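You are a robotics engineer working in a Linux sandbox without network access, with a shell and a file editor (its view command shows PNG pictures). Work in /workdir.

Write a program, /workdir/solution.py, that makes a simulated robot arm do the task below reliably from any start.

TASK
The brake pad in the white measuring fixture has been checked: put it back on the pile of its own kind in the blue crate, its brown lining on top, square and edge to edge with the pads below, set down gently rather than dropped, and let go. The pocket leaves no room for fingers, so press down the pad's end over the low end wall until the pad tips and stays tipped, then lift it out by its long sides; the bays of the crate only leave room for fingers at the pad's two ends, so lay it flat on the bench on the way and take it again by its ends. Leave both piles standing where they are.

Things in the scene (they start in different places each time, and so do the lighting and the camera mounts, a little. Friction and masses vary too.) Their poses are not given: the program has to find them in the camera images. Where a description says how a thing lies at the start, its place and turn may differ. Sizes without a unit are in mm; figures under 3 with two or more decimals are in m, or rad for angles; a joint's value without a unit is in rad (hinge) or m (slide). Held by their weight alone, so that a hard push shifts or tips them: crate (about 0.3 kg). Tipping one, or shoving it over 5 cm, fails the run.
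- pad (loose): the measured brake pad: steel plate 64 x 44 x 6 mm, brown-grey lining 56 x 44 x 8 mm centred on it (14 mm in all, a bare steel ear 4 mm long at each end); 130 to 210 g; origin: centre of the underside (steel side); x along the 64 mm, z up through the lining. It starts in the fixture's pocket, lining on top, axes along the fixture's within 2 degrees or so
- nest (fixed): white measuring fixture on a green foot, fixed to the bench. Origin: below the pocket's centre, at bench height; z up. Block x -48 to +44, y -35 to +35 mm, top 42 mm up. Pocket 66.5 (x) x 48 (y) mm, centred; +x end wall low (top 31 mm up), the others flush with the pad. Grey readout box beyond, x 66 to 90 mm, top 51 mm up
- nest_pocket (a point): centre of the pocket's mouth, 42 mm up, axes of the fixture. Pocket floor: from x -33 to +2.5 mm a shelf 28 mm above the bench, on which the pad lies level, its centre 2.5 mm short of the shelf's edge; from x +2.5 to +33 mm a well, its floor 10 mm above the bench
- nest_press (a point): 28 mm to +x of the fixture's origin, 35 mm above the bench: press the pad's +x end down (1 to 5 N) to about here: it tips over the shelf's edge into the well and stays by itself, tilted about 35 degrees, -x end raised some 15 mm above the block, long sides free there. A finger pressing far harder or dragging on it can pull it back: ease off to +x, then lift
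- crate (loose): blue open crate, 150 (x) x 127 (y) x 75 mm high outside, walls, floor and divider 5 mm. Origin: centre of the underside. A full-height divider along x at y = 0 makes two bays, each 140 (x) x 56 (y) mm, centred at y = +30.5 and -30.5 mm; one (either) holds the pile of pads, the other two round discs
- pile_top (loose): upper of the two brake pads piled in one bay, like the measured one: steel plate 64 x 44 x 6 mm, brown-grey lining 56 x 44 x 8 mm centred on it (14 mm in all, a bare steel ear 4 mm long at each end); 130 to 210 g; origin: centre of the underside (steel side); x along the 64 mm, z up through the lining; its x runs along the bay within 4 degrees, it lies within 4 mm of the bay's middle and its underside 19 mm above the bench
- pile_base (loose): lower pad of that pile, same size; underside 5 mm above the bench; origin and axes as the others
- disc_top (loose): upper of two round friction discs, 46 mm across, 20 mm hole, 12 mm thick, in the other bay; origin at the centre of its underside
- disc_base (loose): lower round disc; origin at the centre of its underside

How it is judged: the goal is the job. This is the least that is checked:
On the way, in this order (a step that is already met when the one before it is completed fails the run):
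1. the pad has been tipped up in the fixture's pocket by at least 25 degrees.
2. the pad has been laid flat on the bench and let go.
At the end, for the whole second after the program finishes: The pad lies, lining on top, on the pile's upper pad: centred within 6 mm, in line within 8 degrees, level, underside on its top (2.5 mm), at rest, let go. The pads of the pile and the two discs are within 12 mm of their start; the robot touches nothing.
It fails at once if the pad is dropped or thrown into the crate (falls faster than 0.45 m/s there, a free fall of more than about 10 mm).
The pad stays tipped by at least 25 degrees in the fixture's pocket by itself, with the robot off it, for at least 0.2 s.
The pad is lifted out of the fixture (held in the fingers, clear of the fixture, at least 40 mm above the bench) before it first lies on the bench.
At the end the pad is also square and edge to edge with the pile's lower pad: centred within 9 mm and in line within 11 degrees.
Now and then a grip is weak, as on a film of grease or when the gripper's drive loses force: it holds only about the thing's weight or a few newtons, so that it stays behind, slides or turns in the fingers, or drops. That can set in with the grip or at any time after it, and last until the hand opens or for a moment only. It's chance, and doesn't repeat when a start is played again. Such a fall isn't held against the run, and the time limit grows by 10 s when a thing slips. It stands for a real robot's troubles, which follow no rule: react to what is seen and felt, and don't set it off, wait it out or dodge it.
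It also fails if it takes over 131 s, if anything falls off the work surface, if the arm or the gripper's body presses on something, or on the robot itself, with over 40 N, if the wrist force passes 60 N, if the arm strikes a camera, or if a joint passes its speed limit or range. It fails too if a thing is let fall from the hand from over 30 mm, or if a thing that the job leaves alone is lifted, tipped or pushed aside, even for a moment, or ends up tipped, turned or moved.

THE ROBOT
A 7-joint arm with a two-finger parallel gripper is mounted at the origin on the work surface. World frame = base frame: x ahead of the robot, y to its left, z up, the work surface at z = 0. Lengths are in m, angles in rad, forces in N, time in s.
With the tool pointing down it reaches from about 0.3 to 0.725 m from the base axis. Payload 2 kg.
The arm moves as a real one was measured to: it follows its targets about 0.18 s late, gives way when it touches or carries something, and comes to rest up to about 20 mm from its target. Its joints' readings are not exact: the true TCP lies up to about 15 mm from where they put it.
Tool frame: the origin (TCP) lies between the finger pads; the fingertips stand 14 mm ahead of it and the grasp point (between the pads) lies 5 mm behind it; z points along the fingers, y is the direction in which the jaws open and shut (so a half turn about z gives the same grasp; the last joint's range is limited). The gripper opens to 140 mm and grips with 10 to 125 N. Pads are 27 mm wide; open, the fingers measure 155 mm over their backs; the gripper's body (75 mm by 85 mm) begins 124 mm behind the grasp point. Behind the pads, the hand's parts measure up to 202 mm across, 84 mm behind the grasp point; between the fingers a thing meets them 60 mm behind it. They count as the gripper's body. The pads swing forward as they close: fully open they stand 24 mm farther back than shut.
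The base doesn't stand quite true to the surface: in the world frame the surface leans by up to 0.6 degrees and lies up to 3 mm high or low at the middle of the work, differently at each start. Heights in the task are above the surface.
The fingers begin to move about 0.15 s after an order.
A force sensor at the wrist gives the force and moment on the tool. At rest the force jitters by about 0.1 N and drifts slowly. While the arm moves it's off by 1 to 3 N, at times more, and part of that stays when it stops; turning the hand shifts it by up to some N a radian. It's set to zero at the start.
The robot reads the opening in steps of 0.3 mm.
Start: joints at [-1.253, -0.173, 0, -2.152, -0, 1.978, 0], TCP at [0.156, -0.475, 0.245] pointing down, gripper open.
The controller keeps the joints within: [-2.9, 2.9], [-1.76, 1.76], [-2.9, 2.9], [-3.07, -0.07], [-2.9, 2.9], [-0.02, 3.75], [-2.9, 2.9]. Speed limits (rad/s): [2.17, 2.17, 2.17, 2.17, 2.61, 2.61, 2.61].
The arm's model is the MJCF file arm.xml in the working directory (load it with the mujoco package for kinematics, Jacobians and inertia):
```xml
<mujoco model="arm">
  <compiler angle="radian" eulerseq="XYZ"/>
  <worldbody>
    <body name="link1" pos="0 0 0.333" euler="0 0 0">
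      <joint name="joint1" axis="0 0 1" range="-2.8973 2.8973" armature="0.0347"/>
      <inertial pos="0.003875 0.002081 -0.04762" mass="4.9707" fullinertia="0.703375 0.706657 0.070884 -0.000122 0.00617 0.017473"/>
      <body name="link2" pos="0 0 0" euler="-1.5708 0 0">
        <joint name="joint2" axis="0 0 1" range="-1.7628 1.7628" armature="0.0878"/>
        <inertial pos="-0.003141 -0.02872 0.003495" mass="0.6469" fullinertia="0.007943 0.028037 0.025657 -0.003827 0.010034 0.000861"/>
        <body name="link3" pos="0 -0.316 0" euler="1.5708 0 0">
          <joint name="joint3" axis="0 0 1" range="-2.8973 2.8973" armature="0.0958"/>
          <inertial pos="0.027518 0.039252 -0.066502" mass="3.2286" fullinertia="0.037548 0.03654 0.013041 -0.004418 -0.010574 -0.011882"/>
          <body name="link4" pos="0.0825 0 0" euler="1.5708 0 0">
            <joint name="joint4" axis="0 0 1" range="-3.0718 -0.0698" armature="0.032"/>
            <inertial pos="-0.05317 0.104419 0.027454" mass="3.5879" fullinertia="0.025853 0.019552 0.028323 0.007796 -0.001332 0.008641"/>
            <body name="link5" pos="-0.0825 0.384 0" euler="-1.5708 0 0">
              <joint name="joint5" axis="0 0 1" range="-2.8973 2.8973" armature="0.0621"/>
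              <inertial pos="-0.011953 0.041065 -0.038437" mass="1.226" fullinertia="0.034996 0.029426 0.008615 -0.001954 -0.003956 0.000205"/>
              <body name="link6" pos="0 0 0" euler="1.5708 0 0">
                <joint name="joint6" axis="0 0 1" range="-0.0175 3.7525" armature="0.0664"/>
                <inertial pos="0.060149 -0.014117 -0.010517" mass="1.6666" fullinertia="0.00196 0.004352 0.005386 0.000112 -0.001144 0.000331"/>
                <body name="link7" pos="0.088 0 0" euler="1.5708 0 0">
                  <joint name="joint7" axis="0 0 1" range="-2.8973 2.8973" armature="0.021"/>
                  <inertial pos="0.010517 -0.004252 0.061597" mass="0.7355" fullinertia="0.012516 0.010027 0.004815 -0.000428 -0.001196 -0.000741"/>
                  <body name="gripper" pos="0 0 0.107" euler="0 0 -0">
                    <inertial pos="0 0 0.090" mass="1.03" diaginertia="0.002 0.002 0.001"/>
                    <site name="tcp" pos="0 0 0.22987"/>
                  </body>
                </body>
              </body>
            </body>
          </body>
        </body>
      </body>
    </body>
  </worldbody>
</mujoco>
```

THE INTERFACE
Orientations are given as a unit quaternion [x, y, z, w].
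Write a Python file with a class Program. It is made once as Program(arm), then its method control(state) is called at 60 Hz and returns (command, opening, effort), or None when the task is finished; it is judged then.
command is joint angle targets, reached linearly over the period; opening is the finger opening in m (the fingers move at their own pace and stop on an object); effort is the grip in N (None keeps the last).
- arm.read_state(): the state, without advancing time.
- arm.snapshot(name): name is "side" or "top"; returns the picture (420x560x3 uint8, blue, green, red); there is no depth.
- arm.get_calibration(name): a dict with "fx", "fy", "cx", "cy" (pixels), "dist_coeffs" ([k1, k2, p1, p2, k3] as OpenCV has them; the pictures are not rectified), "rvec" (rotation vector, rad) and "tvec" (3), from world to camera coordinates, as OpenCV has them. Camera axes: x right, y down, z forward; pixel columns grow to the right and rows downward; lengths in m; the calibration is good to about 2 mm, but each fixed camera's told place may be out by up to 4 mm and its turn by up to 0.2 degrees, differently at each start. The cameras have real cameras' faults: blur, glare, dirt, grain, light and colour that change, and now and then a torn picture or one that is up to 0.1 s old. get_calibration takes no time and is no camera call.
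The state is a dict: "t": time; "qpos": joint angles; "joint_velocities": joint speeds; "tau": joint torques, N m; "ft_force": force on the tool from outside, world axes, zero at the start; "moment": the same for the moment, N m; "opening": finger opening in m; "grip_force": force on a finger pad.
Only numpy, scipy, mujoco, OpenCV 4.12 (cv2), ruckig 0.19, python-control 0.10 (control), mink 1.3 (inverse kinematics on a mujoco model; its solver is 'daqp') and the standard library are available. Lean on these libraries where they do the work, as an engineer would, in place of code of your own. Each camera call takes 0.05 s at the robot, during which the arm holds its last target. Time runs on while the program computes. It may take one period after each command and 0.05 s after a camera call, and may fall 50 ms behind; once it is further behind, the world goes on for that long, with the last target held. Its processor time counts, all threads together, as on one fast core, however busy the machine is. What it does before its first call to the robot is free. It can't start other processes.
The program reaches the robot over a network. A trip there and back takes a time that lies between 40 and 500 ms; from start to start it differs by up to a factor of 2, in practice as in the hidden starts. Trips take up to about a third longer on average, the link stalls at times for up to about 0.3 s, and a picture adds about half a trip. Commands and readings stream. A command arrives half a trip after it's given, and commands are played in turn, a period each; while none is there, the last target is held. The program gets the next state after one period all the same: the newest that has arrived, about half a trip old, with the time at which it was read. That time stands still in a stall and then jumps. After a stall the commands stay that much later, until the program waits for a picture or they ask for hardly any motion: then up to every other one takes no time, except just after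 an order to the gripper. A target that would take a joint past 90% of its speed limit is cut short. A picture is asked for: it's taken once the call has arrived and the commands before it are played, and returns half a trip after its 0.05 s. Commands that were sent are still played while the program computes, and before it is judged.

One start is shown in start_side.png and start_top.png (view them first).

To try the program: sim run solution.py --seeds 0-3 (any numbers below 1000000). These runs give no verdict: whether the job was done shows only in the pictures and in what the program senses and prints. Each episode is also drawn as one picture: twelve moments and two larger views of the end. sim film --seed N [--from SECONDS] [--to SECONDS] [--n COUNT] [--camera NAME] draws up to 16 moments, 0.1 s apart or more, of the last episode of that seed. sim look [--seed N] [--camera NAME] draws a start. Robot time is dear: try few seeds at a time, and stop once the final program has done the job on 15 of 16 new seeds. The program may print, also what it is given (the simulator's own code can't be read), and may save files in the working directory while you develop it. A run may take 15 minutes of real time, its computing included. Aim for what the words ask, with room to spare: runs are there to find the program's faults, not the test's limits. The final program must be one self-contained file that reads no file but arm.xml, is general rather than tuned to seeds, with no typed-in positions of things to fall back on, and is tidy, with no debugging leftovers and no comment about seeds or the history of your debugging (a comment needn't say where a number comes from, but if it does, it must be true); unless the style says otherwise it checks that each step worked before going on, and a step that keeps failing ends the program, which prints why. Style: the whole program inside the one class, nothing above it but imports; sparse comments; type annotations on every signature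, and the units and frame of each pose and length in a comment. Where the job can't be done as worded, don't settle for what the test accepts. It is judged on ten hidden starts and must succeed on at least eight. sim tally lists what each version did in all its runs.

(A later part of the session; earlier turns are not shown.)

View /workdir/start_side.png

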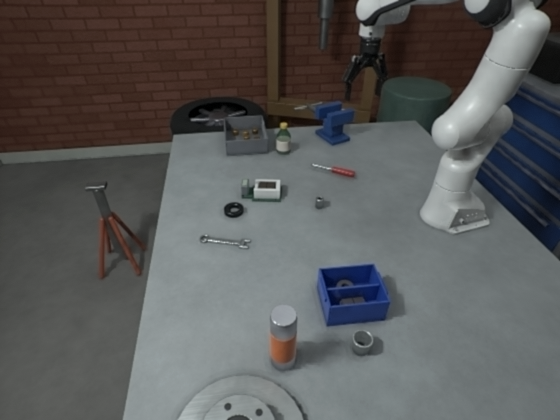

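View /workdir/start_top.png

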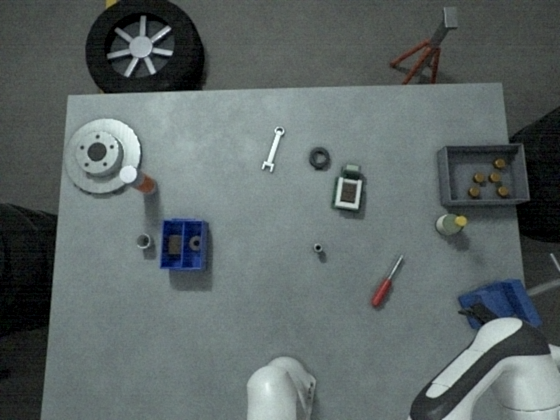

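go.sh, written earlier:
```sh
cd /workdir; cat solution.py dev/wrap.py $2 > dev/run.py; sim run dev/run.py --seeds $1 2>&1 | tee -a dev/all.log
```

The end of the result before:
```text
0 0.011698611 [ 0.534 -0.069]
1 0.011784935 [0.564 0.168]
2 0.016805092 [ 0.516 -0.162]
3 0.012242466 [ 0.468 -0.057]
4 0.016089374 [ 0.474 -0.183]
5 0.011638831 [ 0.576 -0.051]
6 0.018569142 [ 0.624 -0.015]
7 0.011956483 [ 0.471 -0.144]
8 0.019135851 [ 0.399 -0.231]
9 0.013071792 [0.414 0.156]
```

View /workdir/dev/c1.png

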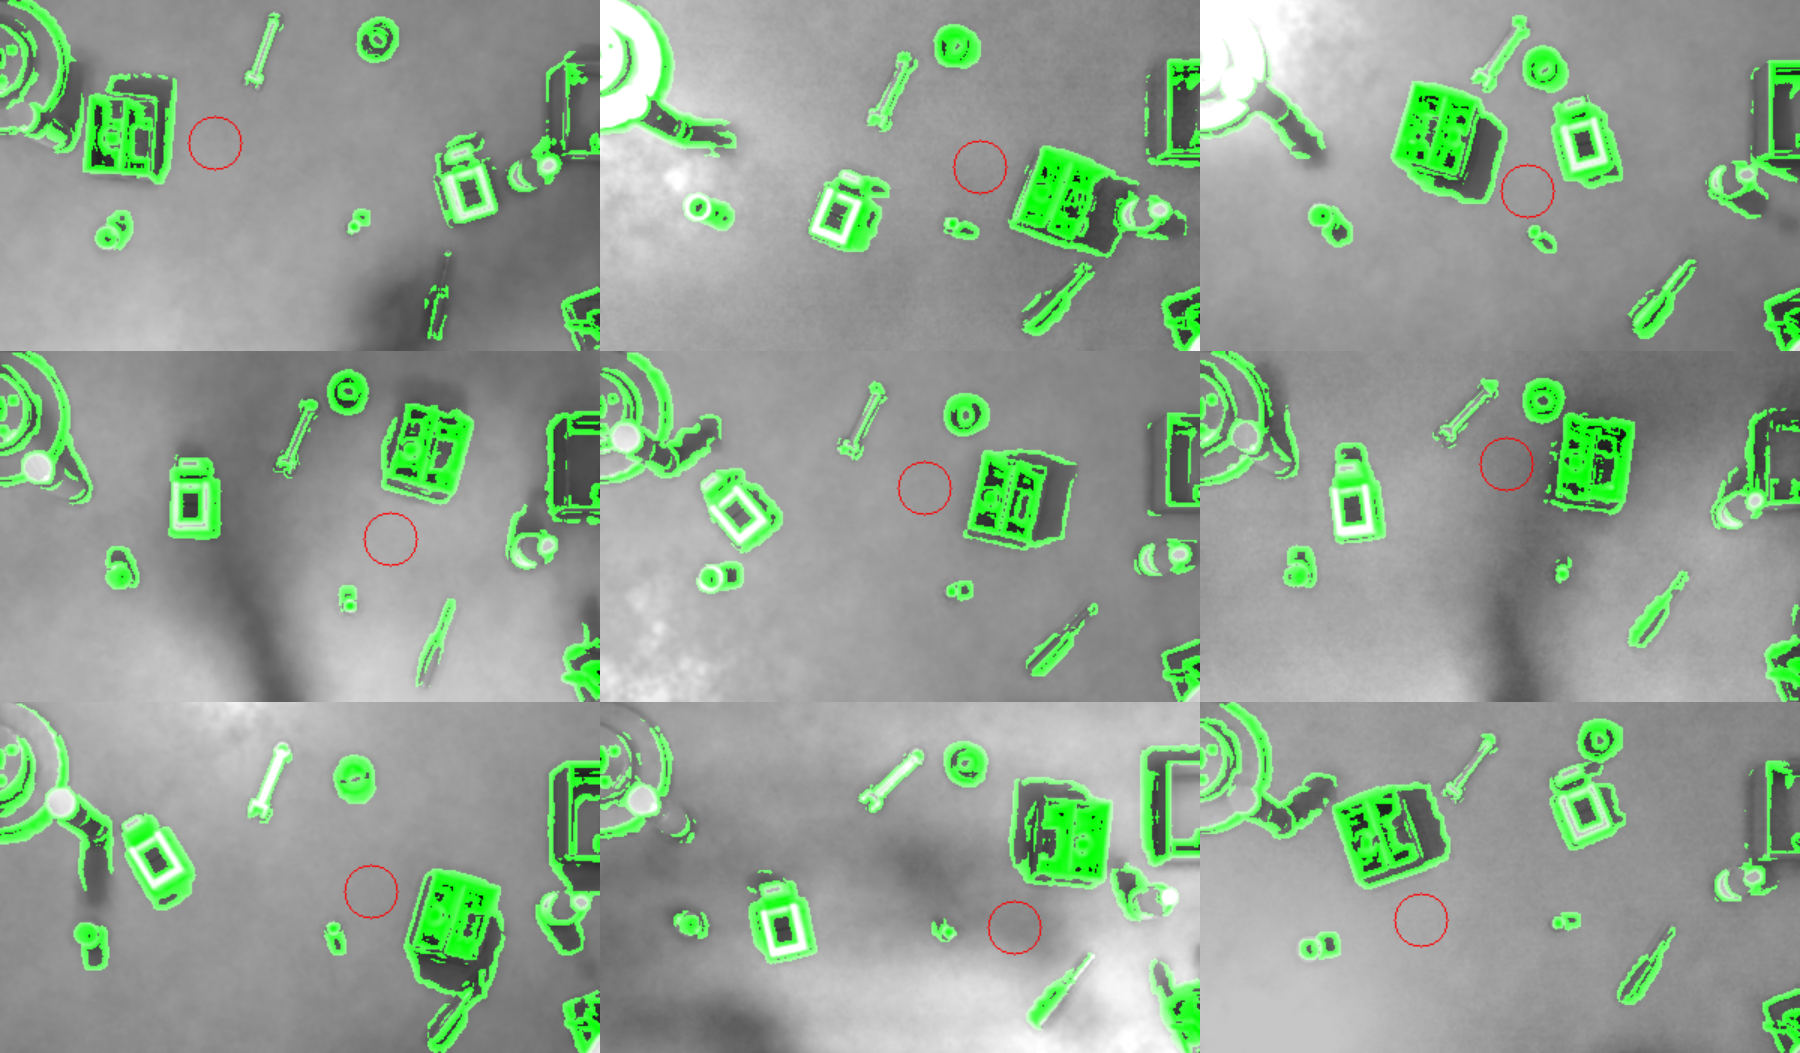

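```bash
cd /workdir; cp solution.py dev/v1.py; python - <<'E'
s=open('solution.py').read()
def rep(a,b):
    global s
    assert s.count(a)==1,(s.count(a),a); s=s.replace(a,b)
def between(a,b,new):
    global s
    i=s.index(a);j=s.index(b,i) if b else len(s);s=s[:i]+new+s[j:]

rep('''        """The pad is no longer in the fingers."""''','''        """The pad is not where the hand expects it."""''')
rep('''        self.forces: deque[np.ndarray] = deque(maxlen=12)
''','''        self.wrenches: deque[np.ndarray] = deque(maxlen=6)

        self.felt_bench = np.zeros(2)  # m, scene: where the bench's height was last felt
        self.pinches: list[np.ndarray] = []
        self.aligned = False
''')
s=s.replace('self.forces.append(state["ft_force"])','self.wrenches.append(np.r_[state["ft_force"], state["moment"]])')
rep('''self.held_width - 0.012:
            raise self.Lost''','''self.held_width - 0.018:
            raise self.Lost("the pad slipped out of the fingers")''')
between("    def _force(","    def _fingers(",'''    def _probe(self, direction: np.ndarray, reach: float, speed: float, force: float = 2.0) -> Steps:
        """Move along a unit direction (scene) until something resists; the joint readings then, or None."""
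        # Sideways, the moment over the hand's 0.35 m lever is a much quieter gauge than the force.
        gauge = np.r_[-direction, 0, 0, 0] if direction[2] else np.r_[0, 0, 0, np.cross(self.UP, direction) / 0.35]
        self._aim(self.goal + np.r_[direction * reach, 0, 0], speed)
        rest, overdue = np.mean(self.wrenches, axis=0) @ gauge, 0
        while overdue < self.lag + 8:
            yield from self._tick()
            overdue += self.arrived
            felt = np.mean(list(self.wrenches)[-3:], axis=0) @ gauge - rest
            if felt > force:
                ahead = (self.goal[:3] - self._hand()[:3]) @ direction
                self._anchor(self.goal - np.r_[direction * ahead, 0, 0])
                return self.state["qpos"]
            rest += 0.01 * felt
        return None

''')
between("    def _close(","    def _let_go(",'''    def _close(self, width: float, effort: float) -> Steps:
        """Close gently on the pad where it is that wide (m)."""
        self.effort, self.touching = effort, True
        opening = self.opening
        while self.opening > width - 0.006:
            self.opening -= 0.05 * self.DT
            yield
        self.opening = width - 0.025
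        yield from self._wait((self.lag + 6) * self.DT)
        still = 0
        for _ in range(90):
            before = self.state
            yield
            if self.state["t"] > before["t"]:
                still = still + 1 if abs(self.state["opening"] - before["opening"]) < 0.0002 else 0
            if still >= 8 and self.state["opening"] < width + 0.01:
                break
        found = self.state["opening"] + self.state["grip_force"] / self.FINGER_K
        if abs(found - width) > 0.003:
            yield from self._let_go(opening)
            raise self.Lost(f"the fingers closed to {found * 1000:.0f} mm, not {width * 1000:.0f} mm")

    def _grip(self, width: float) -> Steps:
        """Take hold of the pad for carrying, afresh if the grip reads weak."""
        for _ in range(3):
            yield from self._close(width, self.GRIP)
            if self.state["grip_force"] > 0.5 * self.GRIP:
                self.held_width, self.load = width, self.PAD_WEIGHT
                return
            yield from self._let_go(width + 0.01)
        raise self.Failed("the gripper gives no force")

''')
rep('''        corners = np.array([[x, y, z] for x in box[0:2] for y in box[2:4] for z in box[4:6]]) / 1000
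        outline = np.round(self._project(corners @ frame[:3, :3].T + frame[:3, 3])).astype(np.int32)
''','''        outline = self._outline(frame, box)
''')
rep("cv2.convexHull(outline - low), 1)","outline - low, 1)")
rep('''    def _window(''','''    def _outline(self, frame: np.ndarray, box: Sequence[float]) -> np.ndarray:
        """Pixel outline of a box (mm, in the frame)."""
        corners = np.array([[x, y, z] for x in box[0:2] for y in box[2:4] for z in box[4:6]]) / 1000
        pixels = self._project(corners @ frame[:3, :3].T + frame[:3, 3])
        return cv2.convexHull(np.round(pixels).astype(np.int32))[:, 0]

    def _window(''')
between("    def _find_spot(","    def _fit_loose_pad(",'''    def _map_room(self, picture: np.ndarray) -> np.ndarray:
        """Distance (m) from each cell of the bench map to the nearest thing standing there."""
        luma = np.log(cv2.GaussianBlur(self._map(picture, 0.01)[..., 0], (0, 0), 1.0) + 0.1)
        edges = cv2.morphologyEx(luma, cv2.MORPH_GRADIENT, np.ones((3, 3), np.uint8))
        room = cv2.distanceTransform(np.uint8(edges < max(0.1, 4 * np.median(edges))), cv2.DIST_L2, 5) * self.CELL
        for place, centre, half, extra in ((self.crate, (0, 0), (0.075, 0.0635), 0.02),
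                                           (self.nest, (0.02, 0), (0.072, 0.047), 0.0)):
            local = np.abs((self.grid - place[:2]) @ self._frame(*place)[:2, :2] - centre)
            room = np.minimum(room, np.linalg.norm(np.maximum(local - half, 0), axis=-1) - extra)
        return room

    def _room_at(self, point: np.ndarray) -> float:
        cell = np.round((point[:2] - self.grid[0, 0]) / self.CELL).astype(int)
        return self.room[tuple(np.clip(cell, 0, np.array(self.room.shape) - 1))]

    def _find_spot(self) -> np.ndarray:
        """Free bench (x, y in the scene) near the crate, on the fixture's side of it."""
        radius = np.linalg.norm(self.grid, axis=-1)
        bearing = np.arctan2(self.grid[..., 1], self.grid[..., 0])
        usable = (bearing > self.sector[0]) & (bearing < self.sector[1]) & (radius > 0.37) & (radius < 0.64)
        usable &= self.room > 0.06
        if not usable.any():
            raise self.Failed("no free bench to lay the pad on")
        cost = np.linalg.norm(self.grid - self.crate[:2], axis=-1) + 6 * np.maximum(0.09 - self.room, 0)
        return self.grid[usable][cost[usable].argmin()]

    def _find_on_bench(self, picture: np.ndarray, near: np.ndarray) -> np.ndarray | None:
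        """Place of something pad-shaped that has appeared on the bench near a scene point."""
        change = np.log((picture[..., 0] + 0.1) / (self.first_picture[..., 0] + 0.1))
        for place, box in ((self.crate, (-82, 82, -70, 70, 0, 75)), (self.nest, (-48, 44, -35, 35, 0, 46))):
            cv2.fillConvexPoly(change, self._outline(self._frame(*place), box), 0)
        change = self._map(change, 0.01)
        smooth = cv2.medianBlur(np.uint8(np.clip(change * 100 + 128, 0, 255)), 51)
        change = np.abs(change - (np.float32(smooth) - 128) / 100)
        x, y = self._template_grid(16, 13)
        template = np.float32((np.abs(x) < 31) & (y < 23))
        promise = cv2.GaussianBlur(change, (0, 0), 5) * (np.linalg.norm(self.grid - near[:2], axis=-1) < 0.13)
        score, place = self._match(change + 0.01, template, promise, np.pi)[0]
        contrast = promise[np.linalg.norm(self.grid - place[:2], axis=-1) < 0.01].max(initial=0)
        print("bench", score, contrast, place)
        return place if score > 0.6 and contrast > 0.1 else None

    def _find_on_nest(self, picture: np.ndarray) -> np.ndarray:
        """Place of the pad in the fixture's frame, after it fell into the pocket or across it."""
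        nest = self._frame(*self.nest)
        window = self._window(picture, nest, (-60, 60, -48, 48, 42, 42), 1)

        def scene(place: np.ndarray) -> list:
            return [(nest, self.NEST), (nest @ self._frame(*place, 0.036), self.PAD)]

        starts = [(x, y, yaw) for x in (-0.016, 0, 0.016) for y in (-0.016, 0, 0.016) for yaw in (-0.5, 0, 0.5)]
        start = max(starts, key=lambda start: self._fit(window, scene, start, (1, 1, 1), 0)[1][0])
        place, explained = self._fit(window, scene, start, (0.002, 0.002, 0.04))
        print("nest", place, explained)
        if explained[0] < 0.7:
            raise self.Failed("cannot see where the pad has gone")
        return place

''')
between("    # ---- The job ----",None,'''    # ---- The job ----

    def _heading(self, point: np.ndarray, yaw: float, period: float = np.pi) -> float:
        """The equivalent of a hand yaw that keeps the last joint nearest its middle at a scene point."""
        bearing = np.arctan2(point[1], point[0])
        return bearing + self._wrap(yaw - bearing, period)

    def _over(self, place: np.ndarray, x: float, y: float, z: float, turn: float = 0.0) -> np.ndarray:
        """Upright hand pose at a point in a place's frame, jaws along its y axis plus a turn."""
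        point = (self._frame(*place) @ [x, y, z, 1])[:3]
        return np.r_[point, self._heading(place, place[2] + turn), 0]

    def _approach(self, pose: np.ndarray) -> Steps:
        """Go to a hand pose from above."""
        if np.linalg.norm(pose[:2] - self.goal[:2]) > 0.03:
            yield from self._rise(max(self.goal[2], self.TRAVEL), 0.25, blend=0.02)
            yield from self._move([*pose[:2], self.TRAVEL, *pose[3:]], 0.4, blend=0.015)
        yield from self._move(pose, 0.2)

    def _touch(self, direction: np.ndarray, value: float, reach: float, what: str) -> Steps:
        """Feel for a surface that stops the hand at direction @ position = value (m, scene)."""
        yield from self._settle(0.002, 0.6)
        q = yield from self._probe(direction, reach, 0.015)
        if q is None:
            raise self.Failed(f"did not feel {what}")
        self._learn(np.r_[direction, 0], value, 0.0005, q)

    def _survey(self) -> None:
        self.first_picture = self._picture(5)
        self.crate = self._find_crate(self.first_picture)
        self.nest = self._find_nest(self.first_picture)
        self.pile = self._find_pile(self.first_picture)
        self.sector = np.sort(np.arctan2([self.nest[1], self.crate[1]], [self.nest[0], self.crate[0]]))
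        self.room = self._map_room(self.first_picture)
        self.spot = self._find_spot()

    def _feel_nest(self) -> Steps:
        """Touch the fixture's top, its readout box and the side of the gap over the low wall."""
        along, across = self._frame(*self.nest)[:3, :2].T
        skim = self.NEST_TOP + 0.0035
        yield from self._move(self._over(self.nest, -0.015, 0, 0.26), 0.4, blend=0.03)
        yield from self._rise(self.NEST_TOP + 0.022, 0.3)
        yield from self._touch(-self.UP, -self.NEST_TOP, 0.048, "the fixture's top")
        yield from self._rise(skim)
        yield from self._move(self._over(self.nest, 0.032, 0, skim), 0.1)
        stop = self._over(self.nest, 0.066 - self.FINGER[0], 0.024 - self.FINGER[1], 0)[:3]
        yield from self._touch(along, along @ stop, 0.045, "the readout box")
        for y in (0, -0.018, 0.018):
            yield from self._move(self._over(self.nest, 0.049, y, skim), 0.1)
            yield from self._settle(0.0015, 0.6)
            if (yield from self._probe(-self.UP, 0.009, 0.02)) is None:
                break
            yield from self._rise(skim)
        else:
            raise self.Failed("did not find the gap over the low wall")
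        yield from self._touch(across, across @ stop, 0.038, "the side wall")
        yield from self._move(self._over(self.nest, 0.049, 0.005, skim), 0.08)

    def _tip_pad(self) -> Steps:
        """Press the pad's end into the well; taking it by its raised sides then shows that it stayed."""
        x = 0.019 + self.FINGER[0]
        self.opening = 0.0
        if self.goal[2] > 0.06:
            yield from self._approach(self._over(self.nest, x, 0, 0.07))
        yield from self._move(self._over(self.nest, x, 0, self.NEST_TOP + 0.004), 0.06)
        yield from self._settle()
        self.touching = True
        yield from self._probe(-self.UP, 0.0125, 0.012, force=3.0)
        yield from self._move(self._over(self.nest, x + 0.008, 0, self.goal[2]), 0.02)
        self.touching = False
        yield from self._rise(0.066)

    def _lift_out(self, pad: np.ndarray, grasp: np.ndarray) -> Steps:
        """Lift the pad (a frame) off the fixture by its long sides; returns its frame in the hand's."""
        self.opening = 0.064
        above = grasp + [0, 0, 0.022, 0, 0]
        yield from self._approach(above) if self.goal[2] > 0.08 else self._move(above, 0.12)
        yield from self._fingers(0.064)
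        yield from self._move(grasp, 0.05)
        yield from self._settle(0.0007)
        yield from self._grip(0.044)
        in_hand = self._in_hand(pad)
        yield from self._rise(self.goal[2] + 0.035, 0.05, blend=0.008)
        self.touching = False
        return in_hand

    def _in_hand(self, pad: np.ndarray) -> np.ndarray:
        hand = self._hand()
        return np.linalg.inv(self._frame(*hand[:2], self.goal[3], hand[2], self.goal[4])) @ pad

    def _lay_down(self, in_hand: np.ndarray) -> Steps:
        """Lay the held pad flat on the free spot, the hand leaning away from the crate; returns its place."""
        side = np.sign(self.spot[0] * self.crate[1] - self.spot[1] * self.crate[0])
        place = np.r_[self.spot, np.arctan2(self.spot[1], self.spot[0]) + side * np.pi / 2]
        hand = self._frame(*place) @ np.linalg.inv(in_hand)
        pitch = np.arctan2(-hand[2, 0], hand[2, 2])
        yaw = self._heading(place, np.arctan2(-hand[0, 1], hand[1, 1]), 2 * np.pi if abs(pitch) > 0.1 else np.pi)
        pose = np.r_[hand[:3, 3], yaw, pitch]
        yield from self._rise(self.TRAVEL, 0.12, blend=0.012)
        yield from self._move([*pose[:2], self.TRAVEL - 0.01, yaw, pitch], 0.3, blend=0.01)
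        yield from self._move(pose + [0, 0, 0.045, 0, 0], 0.15)
        yield from self._settle(0.003, 0.3)
        contact = yield from self._probe(-self.UP, 0.036, 0.035, force=3.5)
        if contact is None and (yield from self._probe(-self.UP, 0.024, 0.012)) is None:
            raise self.Lost("did not feel the bench under the pad")
        self.touching = True
        early = self.goal[2] - pose[2]
        if early > 0.007:
            # The far end has swung down about the grip: slacken, and roll it flat about that end.
            self.effort = 10.0
            half_swing = np.arcsin(min(early / 0.045, 0.95)) / 2
            direction = -self._frame(*place)[:3, :3] @ [np.sin(half_swing), 0, np.cos(half_swing)]
            yield from self._wait((self.lag + 15) * self.DT)
            yield from self._probe(direction, early / np.cos(half_swing), 0.02, force=6.0)
        yield from self._wait((self.lag + 6) * self.DT)
        yield from self._let_go(self.held_width + 0.02)
        yield from self._rise(self.goal[2] + 0.008, blend=0.003)
        if early > 0.007:
            raise self.Lost("the pad had moved in the fingers")
        return place

    def _straddle(self, place: np.ndarray, width: float) -> Steps:
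        """Bring the open fingers down on both sides of the lying pad, across the given width (m)."""
        self.opening = width + 0.018
        pose = self._over(place, 0, 0, 0.0012 - self._swing(width), np.pi / 2 if width > 0.05 else 0)
        on_bench = -self._swing(self.opening)
        if abs(pose[3] - self.goal[3]) > 0.5:
            yield from self._rise(max(self.goal[2], 0.024), blend=0.002)
        yield from self._approach(np.r_[pose[:2], on_bench + 0.028, pose[3:]])
        yield from self._settle(0.002, 0.4)
        known = np.linalg.norm(place[:2] - self.felt_bench) < 0.04
        if known:
            blocked = (yield from self._probe(-self.UP, self.goal[2] - pose[2], 0.03, force=3.0)) is not None
        else:
            q = yield from self._probe(-self.UP, 0.04, 0.018)
            blocked = q is None or self._hand(q)[2] - on_bench > 0.0085
            if not blocked:
                self._learn(np.r_[self.UP, 0], on_bench, 0.0005, q)
                self.felt_bench = place[:2]
        if blocked:
            raise self.Lost("the fingers did not get down beside the pad")
        yield from self._move(pose, 0.03)
        yield from self._settle(0.0007)

    def _square_up(self, place: np.ndarray) -> Steps:
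        """Centre the lying pad under the hand both ways, so that seeing it tells where the hand was."""
        pinches = []
        for width in (0.044, 0.064):
            yield from self._straddle(place, width)
            yield from self._close(width, 20.0)
            pinches.append(self.state["qpos"])
            yield from self._let_go(width + 0.018)
        self.pinches = pinches

    def _move_to_spot(self, place: np.ndarray) -> Steps:
        """Carry a pad that lies too near other things to the free spot; returns its new place."""
        frame = self._frame(*place)
        fingers = {0.044: frame[:2, 1] * 0.036, 0.064: frame[:2, 0] * 0.046}
        width = max(fingers, key=lambda w: min(self._room_at(place[:2] + side * fingers[w]) for side in (-1, 1)))
        yield from self._straddle(place, width)
        yield from self._grip(width)
        self.touching = False
        return (yield from self._lay_down(self._in_hand(frame)))

    def _bay_pose(self, x: float, y: float, z: float, yaw: float = 0.0) -> np.ndarray:
        """Hand pose, jaws along the bay, for a place in the crate's frame."""
        return self._over(self.crate, x, y, z, np.pi / 2) + [0, 0, 0, yaw, 0]

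    def _carry_into_bay(self, place: np.ndarray) -> Steps:
        """Take the lying pad by its ends to just above the pile; returns the hand's height above its underside."""
        yield from self._straddle(place, 0.064)
        yield from self._grip(0.064)
        self.touching = False
        grip_height = self._hand()[2]
        above = self.RIM + 0.02 + grip_height
        yield from self._rise(above, 0.15, blend=0.03)
        for y in (0, 0.005, -0.005):
            yield from self._move(self._bay_pose(self.pile[0], self.bay + y, above), 0.25)
            yield from self._settle(0.0015, 0.8)
            contact = yield from self._probe(-self.UP, self.RIM + 0.011 - self.PILE_TOP, 0.028, force=3.0)
            if contact is None:
                return grip_height
            if self.goal[2] - grip_height < self.PILE_TOP + 0.02:
                return self.goal[2] - self.PILE_TOP
            yield from self._rise(above, 0.08)
        raise self.Failed("the pad does not go into the bay")

    def _retake_in_bay(self, place: np.ndarray) -> Steps:
        """Grip the pad where it lies on the pile (crate's frame); returns the hand's height above its underside."""
        self.opening = 0.0
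        top = self.PILE_TOP + 0.014
        yield from self._approach(self._bay_pose(place[0], self.bay, self.RIM + 0.01))
        yield from self._settle(0.002, 0.5)
        q = yield from self._probe(-self.UP, self.RIM + 0.016 - top, 0.018)
        if q is None or self._hand(q)[2] > top + 0.009:
            yield from self._rise(self.TRAVEL)
            raise self.Failed("the pad has fallen where the fingers cannot take it")
        self._learn(np.r_[self.UP, 0], top, 0.0015, q)
        yield from self._rise(top + 0.005)
        yield from self._fingers(0.092)
        yield from self._move(self._bay_pose(place[0], self.bay, self.goal[2], np.clip(place[2], -0.1, 0.1)))
        grip_height = 0.002 - self._swing(0.064)
        if (yield from self._probe(-self.UP, self.goal[2] - self.PILE_TOP - grip_height, 0.02, force=3.0)) is not None:
            raise self.Lost("the fingers did not get down beside the pad")
        yield from self._settle(0.0007)
        yield from self._grip(0.064)
        self.touching = False
        return grip_height

    def _seat(self, grip_height: float) -> Steps:
        """Centre the held pad by a light touch on the divider, set it on the pile and let go."""
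        hover = self.PILE_TOP + grip_height + 0.009
        inward = -np.sign(self.bay)
        yield from self._rise(hover, 0.05)
        y = (np.linalg.inv(self._frame(*self.crate)) @ [*self.goal[:3], 1])[1]
        yield from self._move(self._bay_pose(self.pile[0], y, hover), 0.03)
        yield from self._settle(0.0015, 0.6)
        contact = yield from self._probe(inward * self._frame(*self.crate)[:3, 1], 0.014, 0.007, force=0.9)
        middle = self.bay
        if contact is not None:
            middle = (np.linalg.inv(self._frame(*self.crate)) @ [*self._hand(contact)[:3], 1])[1] - inward * 0.0057
        print("middle", middle - self.bay, contact is not None)
        yield from self._move(self._bay_pose(self.pile[0], middle + self.pile[1] - self.bay, hover, self.pile[2]), 0.03)
        yield from self._settle(0.0006)
        if (yield from self._probe(-self.UP, 0.018, 0.008, force=1.8)) is None:
            raise self.Lost("did not feel the pile under the pad")
        print("stacked at", self._hand()[2] - grip_height, np.linalg.inv(self._frame(*self.crate)) @ [*self._hand()[:3], 1])
        self.touching = True
        yield from self._wait((self.lag + 6) * self.DT)
        yield from self._let_go(0.082)
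        yield from self._rise(self.RIM + 0.01, 0.1, blend=0.01)

    def _back_off(self) -> Steps:
        """Break off the move and lift the hand straight up."""
        self.held_width, self.load, self.touching = None, 0.0, False
        stop = np.array(self.plan.current_position) + 0.2 * np.array(self.plan.current_velocity) * [1, 1, 0, 1, 1]
        yield from self._move([*stop[:2], max(stop[2], self.TRAVEL), *stop[3:]], 0.15)

    def _stand_aside(self, point: np.ndarray, gap: float) -> Steps:
        """Take the arm a gap (m) out of the top camera's line of sight to a scene point."""
        sight = point[:2] + np.linspace(0, 0.5, 6)[:, None] * (self.eye[:2] - point[:2])
        options = []
        for bearing in np.linspace(self.sector[0] - 0.6, self.sector[1] + 0.6, 60):
            outward = np.array([np.cos(bearing), np.sin(bearing)])
            # Only the sector between fixture and crate is known to be free of tall things.
            inside = self.sector[0] <= bearing <= self.sector[1]
            goal = np.r_[0.42 * outward, self.TRAVEL] if inside else np.r_[0.36 * outward, 0.25]
            short = max(gap - np.abs(sight @ [-outward[1], outward[0]]).min(), 0)
            options.append((np.linalg.norm(goal - self.goal[:3]) + 10 * short + 0.1 * (not inside), goal, bearing))
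        _, goal, bearing = min(options, key=lambda option: option[0])
        yaw = self.goal[3] + bearing - np.arctan2(self.goal[1], self.goal[0])
        yield from self._rise(max(goal[2], self.goal[2]), 0.25, blend=0.02)
        yield from self._move([*goal, yaw, 0], 0.4)

    def _look(self, near: np.ndarray, lost: bool) -> Steps:
        """Find the pad near a scene point: "bench", "nest" or "crate", and its place in that frame."""
        yield from self._stand_aside(near, 0.25 if lost else 0.18)
        picture = self._picture()
        pinches, self.pinches = self.pinches, []
        place = self._find_on_bench(picture, near)
        if place is not None:
            place, explained = self._fit_loose_pad(picture, place)
            print("seen", place, explained, (place[:2] - near[:2]) * 1e3)
            if pinches and np.linalg.norm(place[:2] - near[:2]) < 0.012:
                for q in pinches:
                    jaws = self._frame(0, 0, self._hand(q)[3])[:3, 1]
                    self._learn(np.r_[jaws, 0], jaws[:2] @ place[:2], 0.0008, q)
                self.aligned = True
            return "bench", place
        if np.linalg.norm(near[:2] - self.nest[:2]) < np.linalg.norm(near[:2] - self.crate[:2]):
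            return "nest", self._find_on_nest(picture)
        self.crate = self._refit_crate(picture, self.crate)
        place, explained = self._fit_pile(picture, self.bay, self.PILE_TOP + 0.014)
        print("top pad", place, self.pile, explained)
        return "crate", place

    def _advance(self, where: str, place: np.ndarray) -> Steps:
        """Bring the pad one stage on from where it was seen; returns the scene point where it should now be."""
        if where == "nest":
            nest = self._frame(*self.nest)
            if np.all(np.abs(place) < (0.012, 0.006, 0.2)):
                yield from self._tip_pad()
                pad = nest @ self._frame(0.0025, 0, 0, 0.028, self.TILT) @ self._frame(-0.002, 0)
                grasp = self._over(self.nest, -0.0035, 0, self.NEST_TOP + 0.0007)
            else:
                pad = nest @ self._frame(*place, self.NEST_TOP)
                grasp = self._over(self.nest, *place[:2], self.NEST_TOP + 0.0007, place[2])
            place = yield from self._lay_down((yield from self._lift_out(pad, grasp)))
            yield from self._square_up(place)
            return place
        if where == "bench":
            if self._room_at(place) < 0.055:
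                place = yield from self._move_to_spot(place)
            elif self.aligned:
                yield from self._seat((yield from self._carry_into_bay(place)))
                return self.goal
            yield from self._square_up(place)
            return place
        yield from self._seat((yield from self._retake_in_bay(place)))
        return self.goal

    def _job(self) -> Steps:
        self._survey()
        yield from self._feel_nest()
        where, place, trouble = "nest", np.zeros(3), ""
        for _ in range(7):
            try:
                near, lost = (yield from self._advance(where, place)), False
            except self.Lost as reason:
                near, lost, trouble = self._hand(), True, str(reason)
                print(f"At {self.state['t']:.1f} s {trouble}; looking for it.")
                yield from self._back_off()
            where, place = yield from self._look(near, lost)
            if where == "crate" and not lost:
                if abs(place[0] - self.pile[0]) < 0.004:
                    print(f"Done at {self.state['t']:.1f} s: the pad is on its pile.")
                    return
                trouble = "the pad does not look square on its pile"
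        raise self.Failed(f"out of tries: {trouble}")
''')
rep("    UP = np","    TRAVEL = 0.11  # m above the bench, for the fingertips between places\n    UP = np")
between("        crate, ages = self._frame","    def _map_room",'''        crate, solid = self._frame(*self.crate), {}
        for bay in (-0.0305, 0.0305):
            points = np.array([[x, bay + y, self.PILE_TOP, 1] for x in np.arange(-0.036, 0.037, 0.003)
                               for y in np.arange(-0.018, 0.019, 0.003)]) @ crate.T
            values = cv2.remap(picture, self._project(points[None, :, :3]), None, cv2.INTER_LINEAR)[0]
            solid[bay] = np.mean(values[:, 1] < 0.15 * values[:, 0])
        self.bay = max(solid, key=solid.get)
        place = self._fit_pile(picture, self.bay, self.PILE_TOP)[0]
        return np.r_[place[0], self.bay + 0.5 * np.clip(place[1] - self.bay, -0.003, 0.003), 0.5 * np.clip(place[2], -0.06, 0.06)]

''')
open('solution.py','w').write(s)
w=open('dev/wrap.py').read()
w=w.replace("r = yield from super()._close(w, e); print('  close', w, r,","yield from super()._close(w, e); r = None; print('  close', w,").replace("'_touch', '_learn')","'_touch', '_learn', '_approach', '_grip', '_straddle')")
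open('dev/wrap.py','w').write(w)
E
time bash dev/go.sh 4-7
```

```text
seed 4: ran (81.38 s, 1.75 s of it while the program computed)
  peaks (forces smoothed over 0.04 s; joint_speed as a share of its limit): {'wrist_N': 11.8, 'joint_speed': 0.62}
  printed:
    0.0 _feel_nest lag 30
      learn [-0. -0. -1.  0.] surprise mm 7.5
      learn [ 1.     -0.0087 -0.      0.    ] surprise mm -8.1
      learn [0.0087 1.     0.     0.    ] surprise mm 0.9
    18.9 _tip_pad lag 28
    23.4 _lift_out lag 28
      close 0.044 0.03999 59.3 [ 0.5336  0.2111  0.0435 -0.0112 -0.0009] [ 0.5337  0.2111  0.0427 -0.0087  0.    ]
    28.1 _lay_down lag 26
    36.1 _square_up lag 28
      learn [0. 0. 1. 0.] surprise mm -1.6
      close 0.044 0.04309 20.1 [ 0.4653 -0.1799 -0.0001 -1.937  -0.0006] [ 0.465  -0.18    0.0001 -1.9401  0.    ]
      close 0.064 0.06262 20.9 [ 0.4658 -0.1803 -0.0014 -0.3696 -0.0021] [ 0.465  -0.18   -0.0021 -0.3693  0.    ]
    52.5 _stand_aside lag 28
    bench 0.8245247006416321 0.4805032 [ 0.471  -0.18    1.1781]
    seen [ 0.4639 -0.1786  1.1956] [0.9438 0.9662 0.9587] [-1.0607  1.4365]
      learn [ 0.9337 -0.3581  0.      0.    ] surprise mm -1.7
      learn [0.3624 0.932  0.     0.    ] surprise mm 0.9
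    54.5 _carry_into_bay lag 28
      close 0.064 0.06014 60.5 [ 0.4646 -0.1795 -0.001  -0.3743 -0.0026] [ 0.4639 -0.1786 -0.0021 -0.3751  0.    ]
    68.7 _seat lag 29
    middle -0.004090198950857257 True
    stacked at 0.03261010771111016 [ 0.0089 -0.0363  0.0316  1.    ]
    75.7 _stand_aside lag 34
    bench 0.6818716526031494 0.0 [ 0.7717 -0.2326  1.4399]
    top pad [ 0.0066 -0.0347  0.0145] [ 0.0092 -0.032   0.0253] [0.8598 0.9594 0.9195]
    Done at 77.4 s: the pad is on its pile.
    77.375 {'nest': array([ 0.5372,  0.2111, -0.0087]), 'crate': array([ 0.6386, -0.2476, -0.2585]), 'pile': array([ 0.0092, -0.032 ,  0.0253]), 'spot': array([ 0.465, -0.18 ])} log 140264
seed 5: ran (71.7 s, 2.0 s of it while the program computed)
  peaks (forces smoothed over 0.04 s; joint_speed as a share of its limit): {'wrist_N': 7.25, 'joint_speed': 0.63}
  printed:
    0.0 _feel_nest lag 30
      learn [-0. -0. -1.  0.] surprise mm 6.9
      learn [0.7707 0.6372 0.     0.    ] surprise mm -3.9
      learn [-0.6372  0.7707  0.      0.    ] surprise mm 5.3
    15.6 _tip_pad lag 24
    19.2 _lift_out lag 19
      close 0.044 0.03999 59.3 [ 0.5157  0.3127  0.0434  0.6905 -0.0012] [0.5158 0.3126 0.0427 0.6909 0.    ]
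    23.5 _lay_down lag 19
    31.5 _square_up lag 19
      learn [0. 0. 1. 0.] surprise mm 2.2
      close 0.044 0.04278 20.4 [ 0.5824 -0.0413  0.0002 -1.644   0.0004] [ 0.582  -0.042   0.0001 -1.6428  0.    ]
      close 0.064 0.06262 21.3 [ 0.5823 -0.0426 -0.0019 -0.0749 -0.001 ] [ 0.582  -0.042  -0.0021 -0.072   0.    ]
    46.7 _stand_aside lag 18
    bench 0.9152114391326904 0.4150591 [ 0.579  -0.045   1.4399]
    seen [ 0.5798 -0.0423  1.4649] [0.9626 0.9122 0.8716] [-2.2398 -0.2796]
      learn [ 0.9973 -0.0732  0.      0.    ] surprise mm -2.5
      learn [0.0767 0.9971 0.     0.    ] surprise mm 0.1
    48.5 _carry_into_bay lag 19
      close 0.064 0.06014 60.7 [ 0.5804 -0.0423 -0.0012 -0.104  -0.0021] [ 0.5798 -0.0423 -0.0021 -0.1059  0.    ]
    61.0 _seat lag 24
    middle -0.000824025634208414 True
    stacked at 0.03292565524187486 [-0.0018 -0.03    0.0317  1.    ]
    66.7 _stand_aside lag 19
    bench 0.7964475154876709 0.0 [ 0.5206 -0.0987  1.4399]
    top pad [-0.0041 -0.0263  0.0014] [-0.0016 -0.029  -0.0058] [0.7585 0.9579 0.9564]
    Done at 68.3 s: the pad is on its pile.
    68.2917 {'nest': array([0.5185, 0.3148, 0.6909]), 'crate': array([ 0.5454, -0.2123, -0.2269]), 'pile': array([-0.0016, -0.029 , -0.0058]), 'spot': array([ 0.582, -0.042])} log 248913
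seed 6: ran (75.34 s, 1.62 s of it while the program computed)
  peaks (forces smoothed over 0.04 s; joint_speed as a share of its limit): {'wrist_N': 7.73, 'joint_speed': 0.6}
  printed:
    0.0 _feel_nest lag 30
      learn [-0. -0. -1.  0.] surprise mm 8.1
      learn [0.9926 0.1214 0.     0.    ] surprise mm -6.7
      learn [-0.1214  0.9926  0.      0.    ] surprise mm 1.6
    17.8 _tip_pad lag 26
    22.3 _lift_out lag 22
      close 0.044 0.03999 59.3 [ 0.526   0.2855  0.0435  0.1205 -0.0017] [0.5255 0.285  0.0427 0.1217 0.    ]
    27.4 _lay_down lag 23
    35.1 _square_up lag 25
      learn [0. 0. 1. 0.] surprise mm 0.6
      close 0.044 0.04278 20.4 [ 0.6299 -0.0055 -0.     -1.5774  0.0011] [ 0.63   -0.006   0.0001 -1.5803  0.    ]
      close 0.064 0.06262 21.4 [ 0.631  -0.0061 -0.0015 -0.0107 -0.0023] [ 0.63   -0.006  -0.0021 -0.0095  0.    ]
    49.9 _stand_aside lag 24
    bench 0.9013544321060181 0.5143542 [ 0.633  -0.006   1.5708]
    seen [ 0.6338 -0.0052  1.5483] [0.9267 0.8079 0.891 ] [3.7531 0.8094]
      learn [ 1.     -0.0066  0.      0.    ] surprise mm 3.9
      learn [0.0073 1.     0.     0.    ] surprise mm 0.7
    51.9 _carry_into_bay lag 23
      close 0.064 0.06014 60.8 [ 0.635  -0.0053 -0.001  -0.0211 -0.0032] [ 0.6338 -0.0052 -0.0021 -0.0225  0.    ]
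    64.7 _seat lag 22
    middle -0.0036805198436248576 True
    stacked at 0.03430762369869553 [-0.0055 -0.0354  0.0333  1.    ]
    70.3 _stand_aside lag 23
    bench 0.602685809135437 0.056873742 [ 0.5699 -0.2776  3.0107]
    top pad [-0.0081 -0.0335  0.0349] [-0.0058 -0.0316  0.0173] [0.7688 0.9744 0.9631]
    Done at 71.9 s: the pad is on its pile.
    71.9333 {'nest': array([0.529 , 0.2854, 0.1217]), 'crate': array([ 0.6147, -0.1796, -0.1363]), 'pile': array([-0.0058, -0.0316,  0.0173]), 'spot': array([ 0.63 , -0.006])} log 148068
seed 7: ran (76.36 s, 1.97 s of it while the program computed)
  peaks (forces smoothed over 0.04 s; joint_speed as a share of its limit): {'wrist_N': 9.64, 'joint_speed': 0.59}
  printed:
    0.0 _feel_nest lag 30
      learn [-0. -0. -1.  0.] surprise mm 8.6
      learn [0.8532 0.5215 0.     0.    ] surprise mm -5.0
      learn [-0.5215  0.8532  0.      0.    ] surprise mm 5.9
    17.9 _tip_pad lag 28
    21.6 _lift_out lag 27
      close 0.044 0.03999 59.3 [ 0.5273  0.2785  0.0433  0.5471 -0.0024] [0.5264 0.2782 0.0427 0.5487 0.    ]
    25.6 _lay_down lag 26
    34.4 _square_up lag 27
      learn [0. 0. 1. 0.] surprise mm 2.3
      close 0.044 0.04278 20.3 [ 0.4863 -0.1378  0.0003 -1.8471  0.0001] [ 0.486  -0.138   0.0001 -1.8475  0.    ]
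      close 0.064 0.06262 21.0 [ 0.4868 -0.138  -0.0016 -0.2775 -0.0022] [ 0.486  -0.138  -0.0021 -0.2767  0.    ]
    48.7 _stand_aside lag 30
    bench 0.8410110473632812 0.55900943 [ 0.4792 -0.1409  1.309 ]
    seen [ 0.4873 -0.1391  1.2818] [0.95   0.9753 0.9574] [ 1.3215 -1.0558]
      learn [ 0.9621 -0.2728  0.      0.    ] surprise mm 1.3
      learn [0.2731 0.962  0.     0.    ] surprise mm -0.8
    50.7 _carry_into_bay lag 27
      close 0.064 0.06014 60.4 [ 0.4884 -0.1391 -0.001  -0.2886 -0.0028] [ 0.4873 -0.1391 -0.0021 -0.289   0.    ]
    64.5 _seat lag 34
    middle -0.0041498254533373635 True
    stacked at 0.032904678166072066 [-0.0027 -0.0365  0.0319  1.    ]
    70.9 _stand_aside lag 27
    bench 0.6164305806159973 0.08166041 [ 0.3175 -0.2538  1.309 ]
    top pad [-0.0039 -0.0339 -0.008 ] [-0.0026 -0.032  -0.01  ] [0.8701 0.9894 0.9542]
    Done at 72.7 s: the pad is on its pile.
    72.6917 {'nest': array([0.5294, 0.28  , 0.5487]), 'crate': array([ 0.4142, -0.2979, -0.2923]), 'pile': array([-0.0026, -0.032 , -0.01  ]), 'spot': array([ 0.486, -0.138])} log 601333
seed 4 drawn, picture: /workdir/pics/film_18_4.png
seed 5 drawn, picture: /workdir/pics/film_18_5.png
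seed 6 drawn, picture: /workdir/pics/film_18_6.png
seed 7 drawn, picture: /workdir/pics/film_18_7.png
4 run

real	3m4.418s
user	0m0.069s
sys	0m0.016s
```

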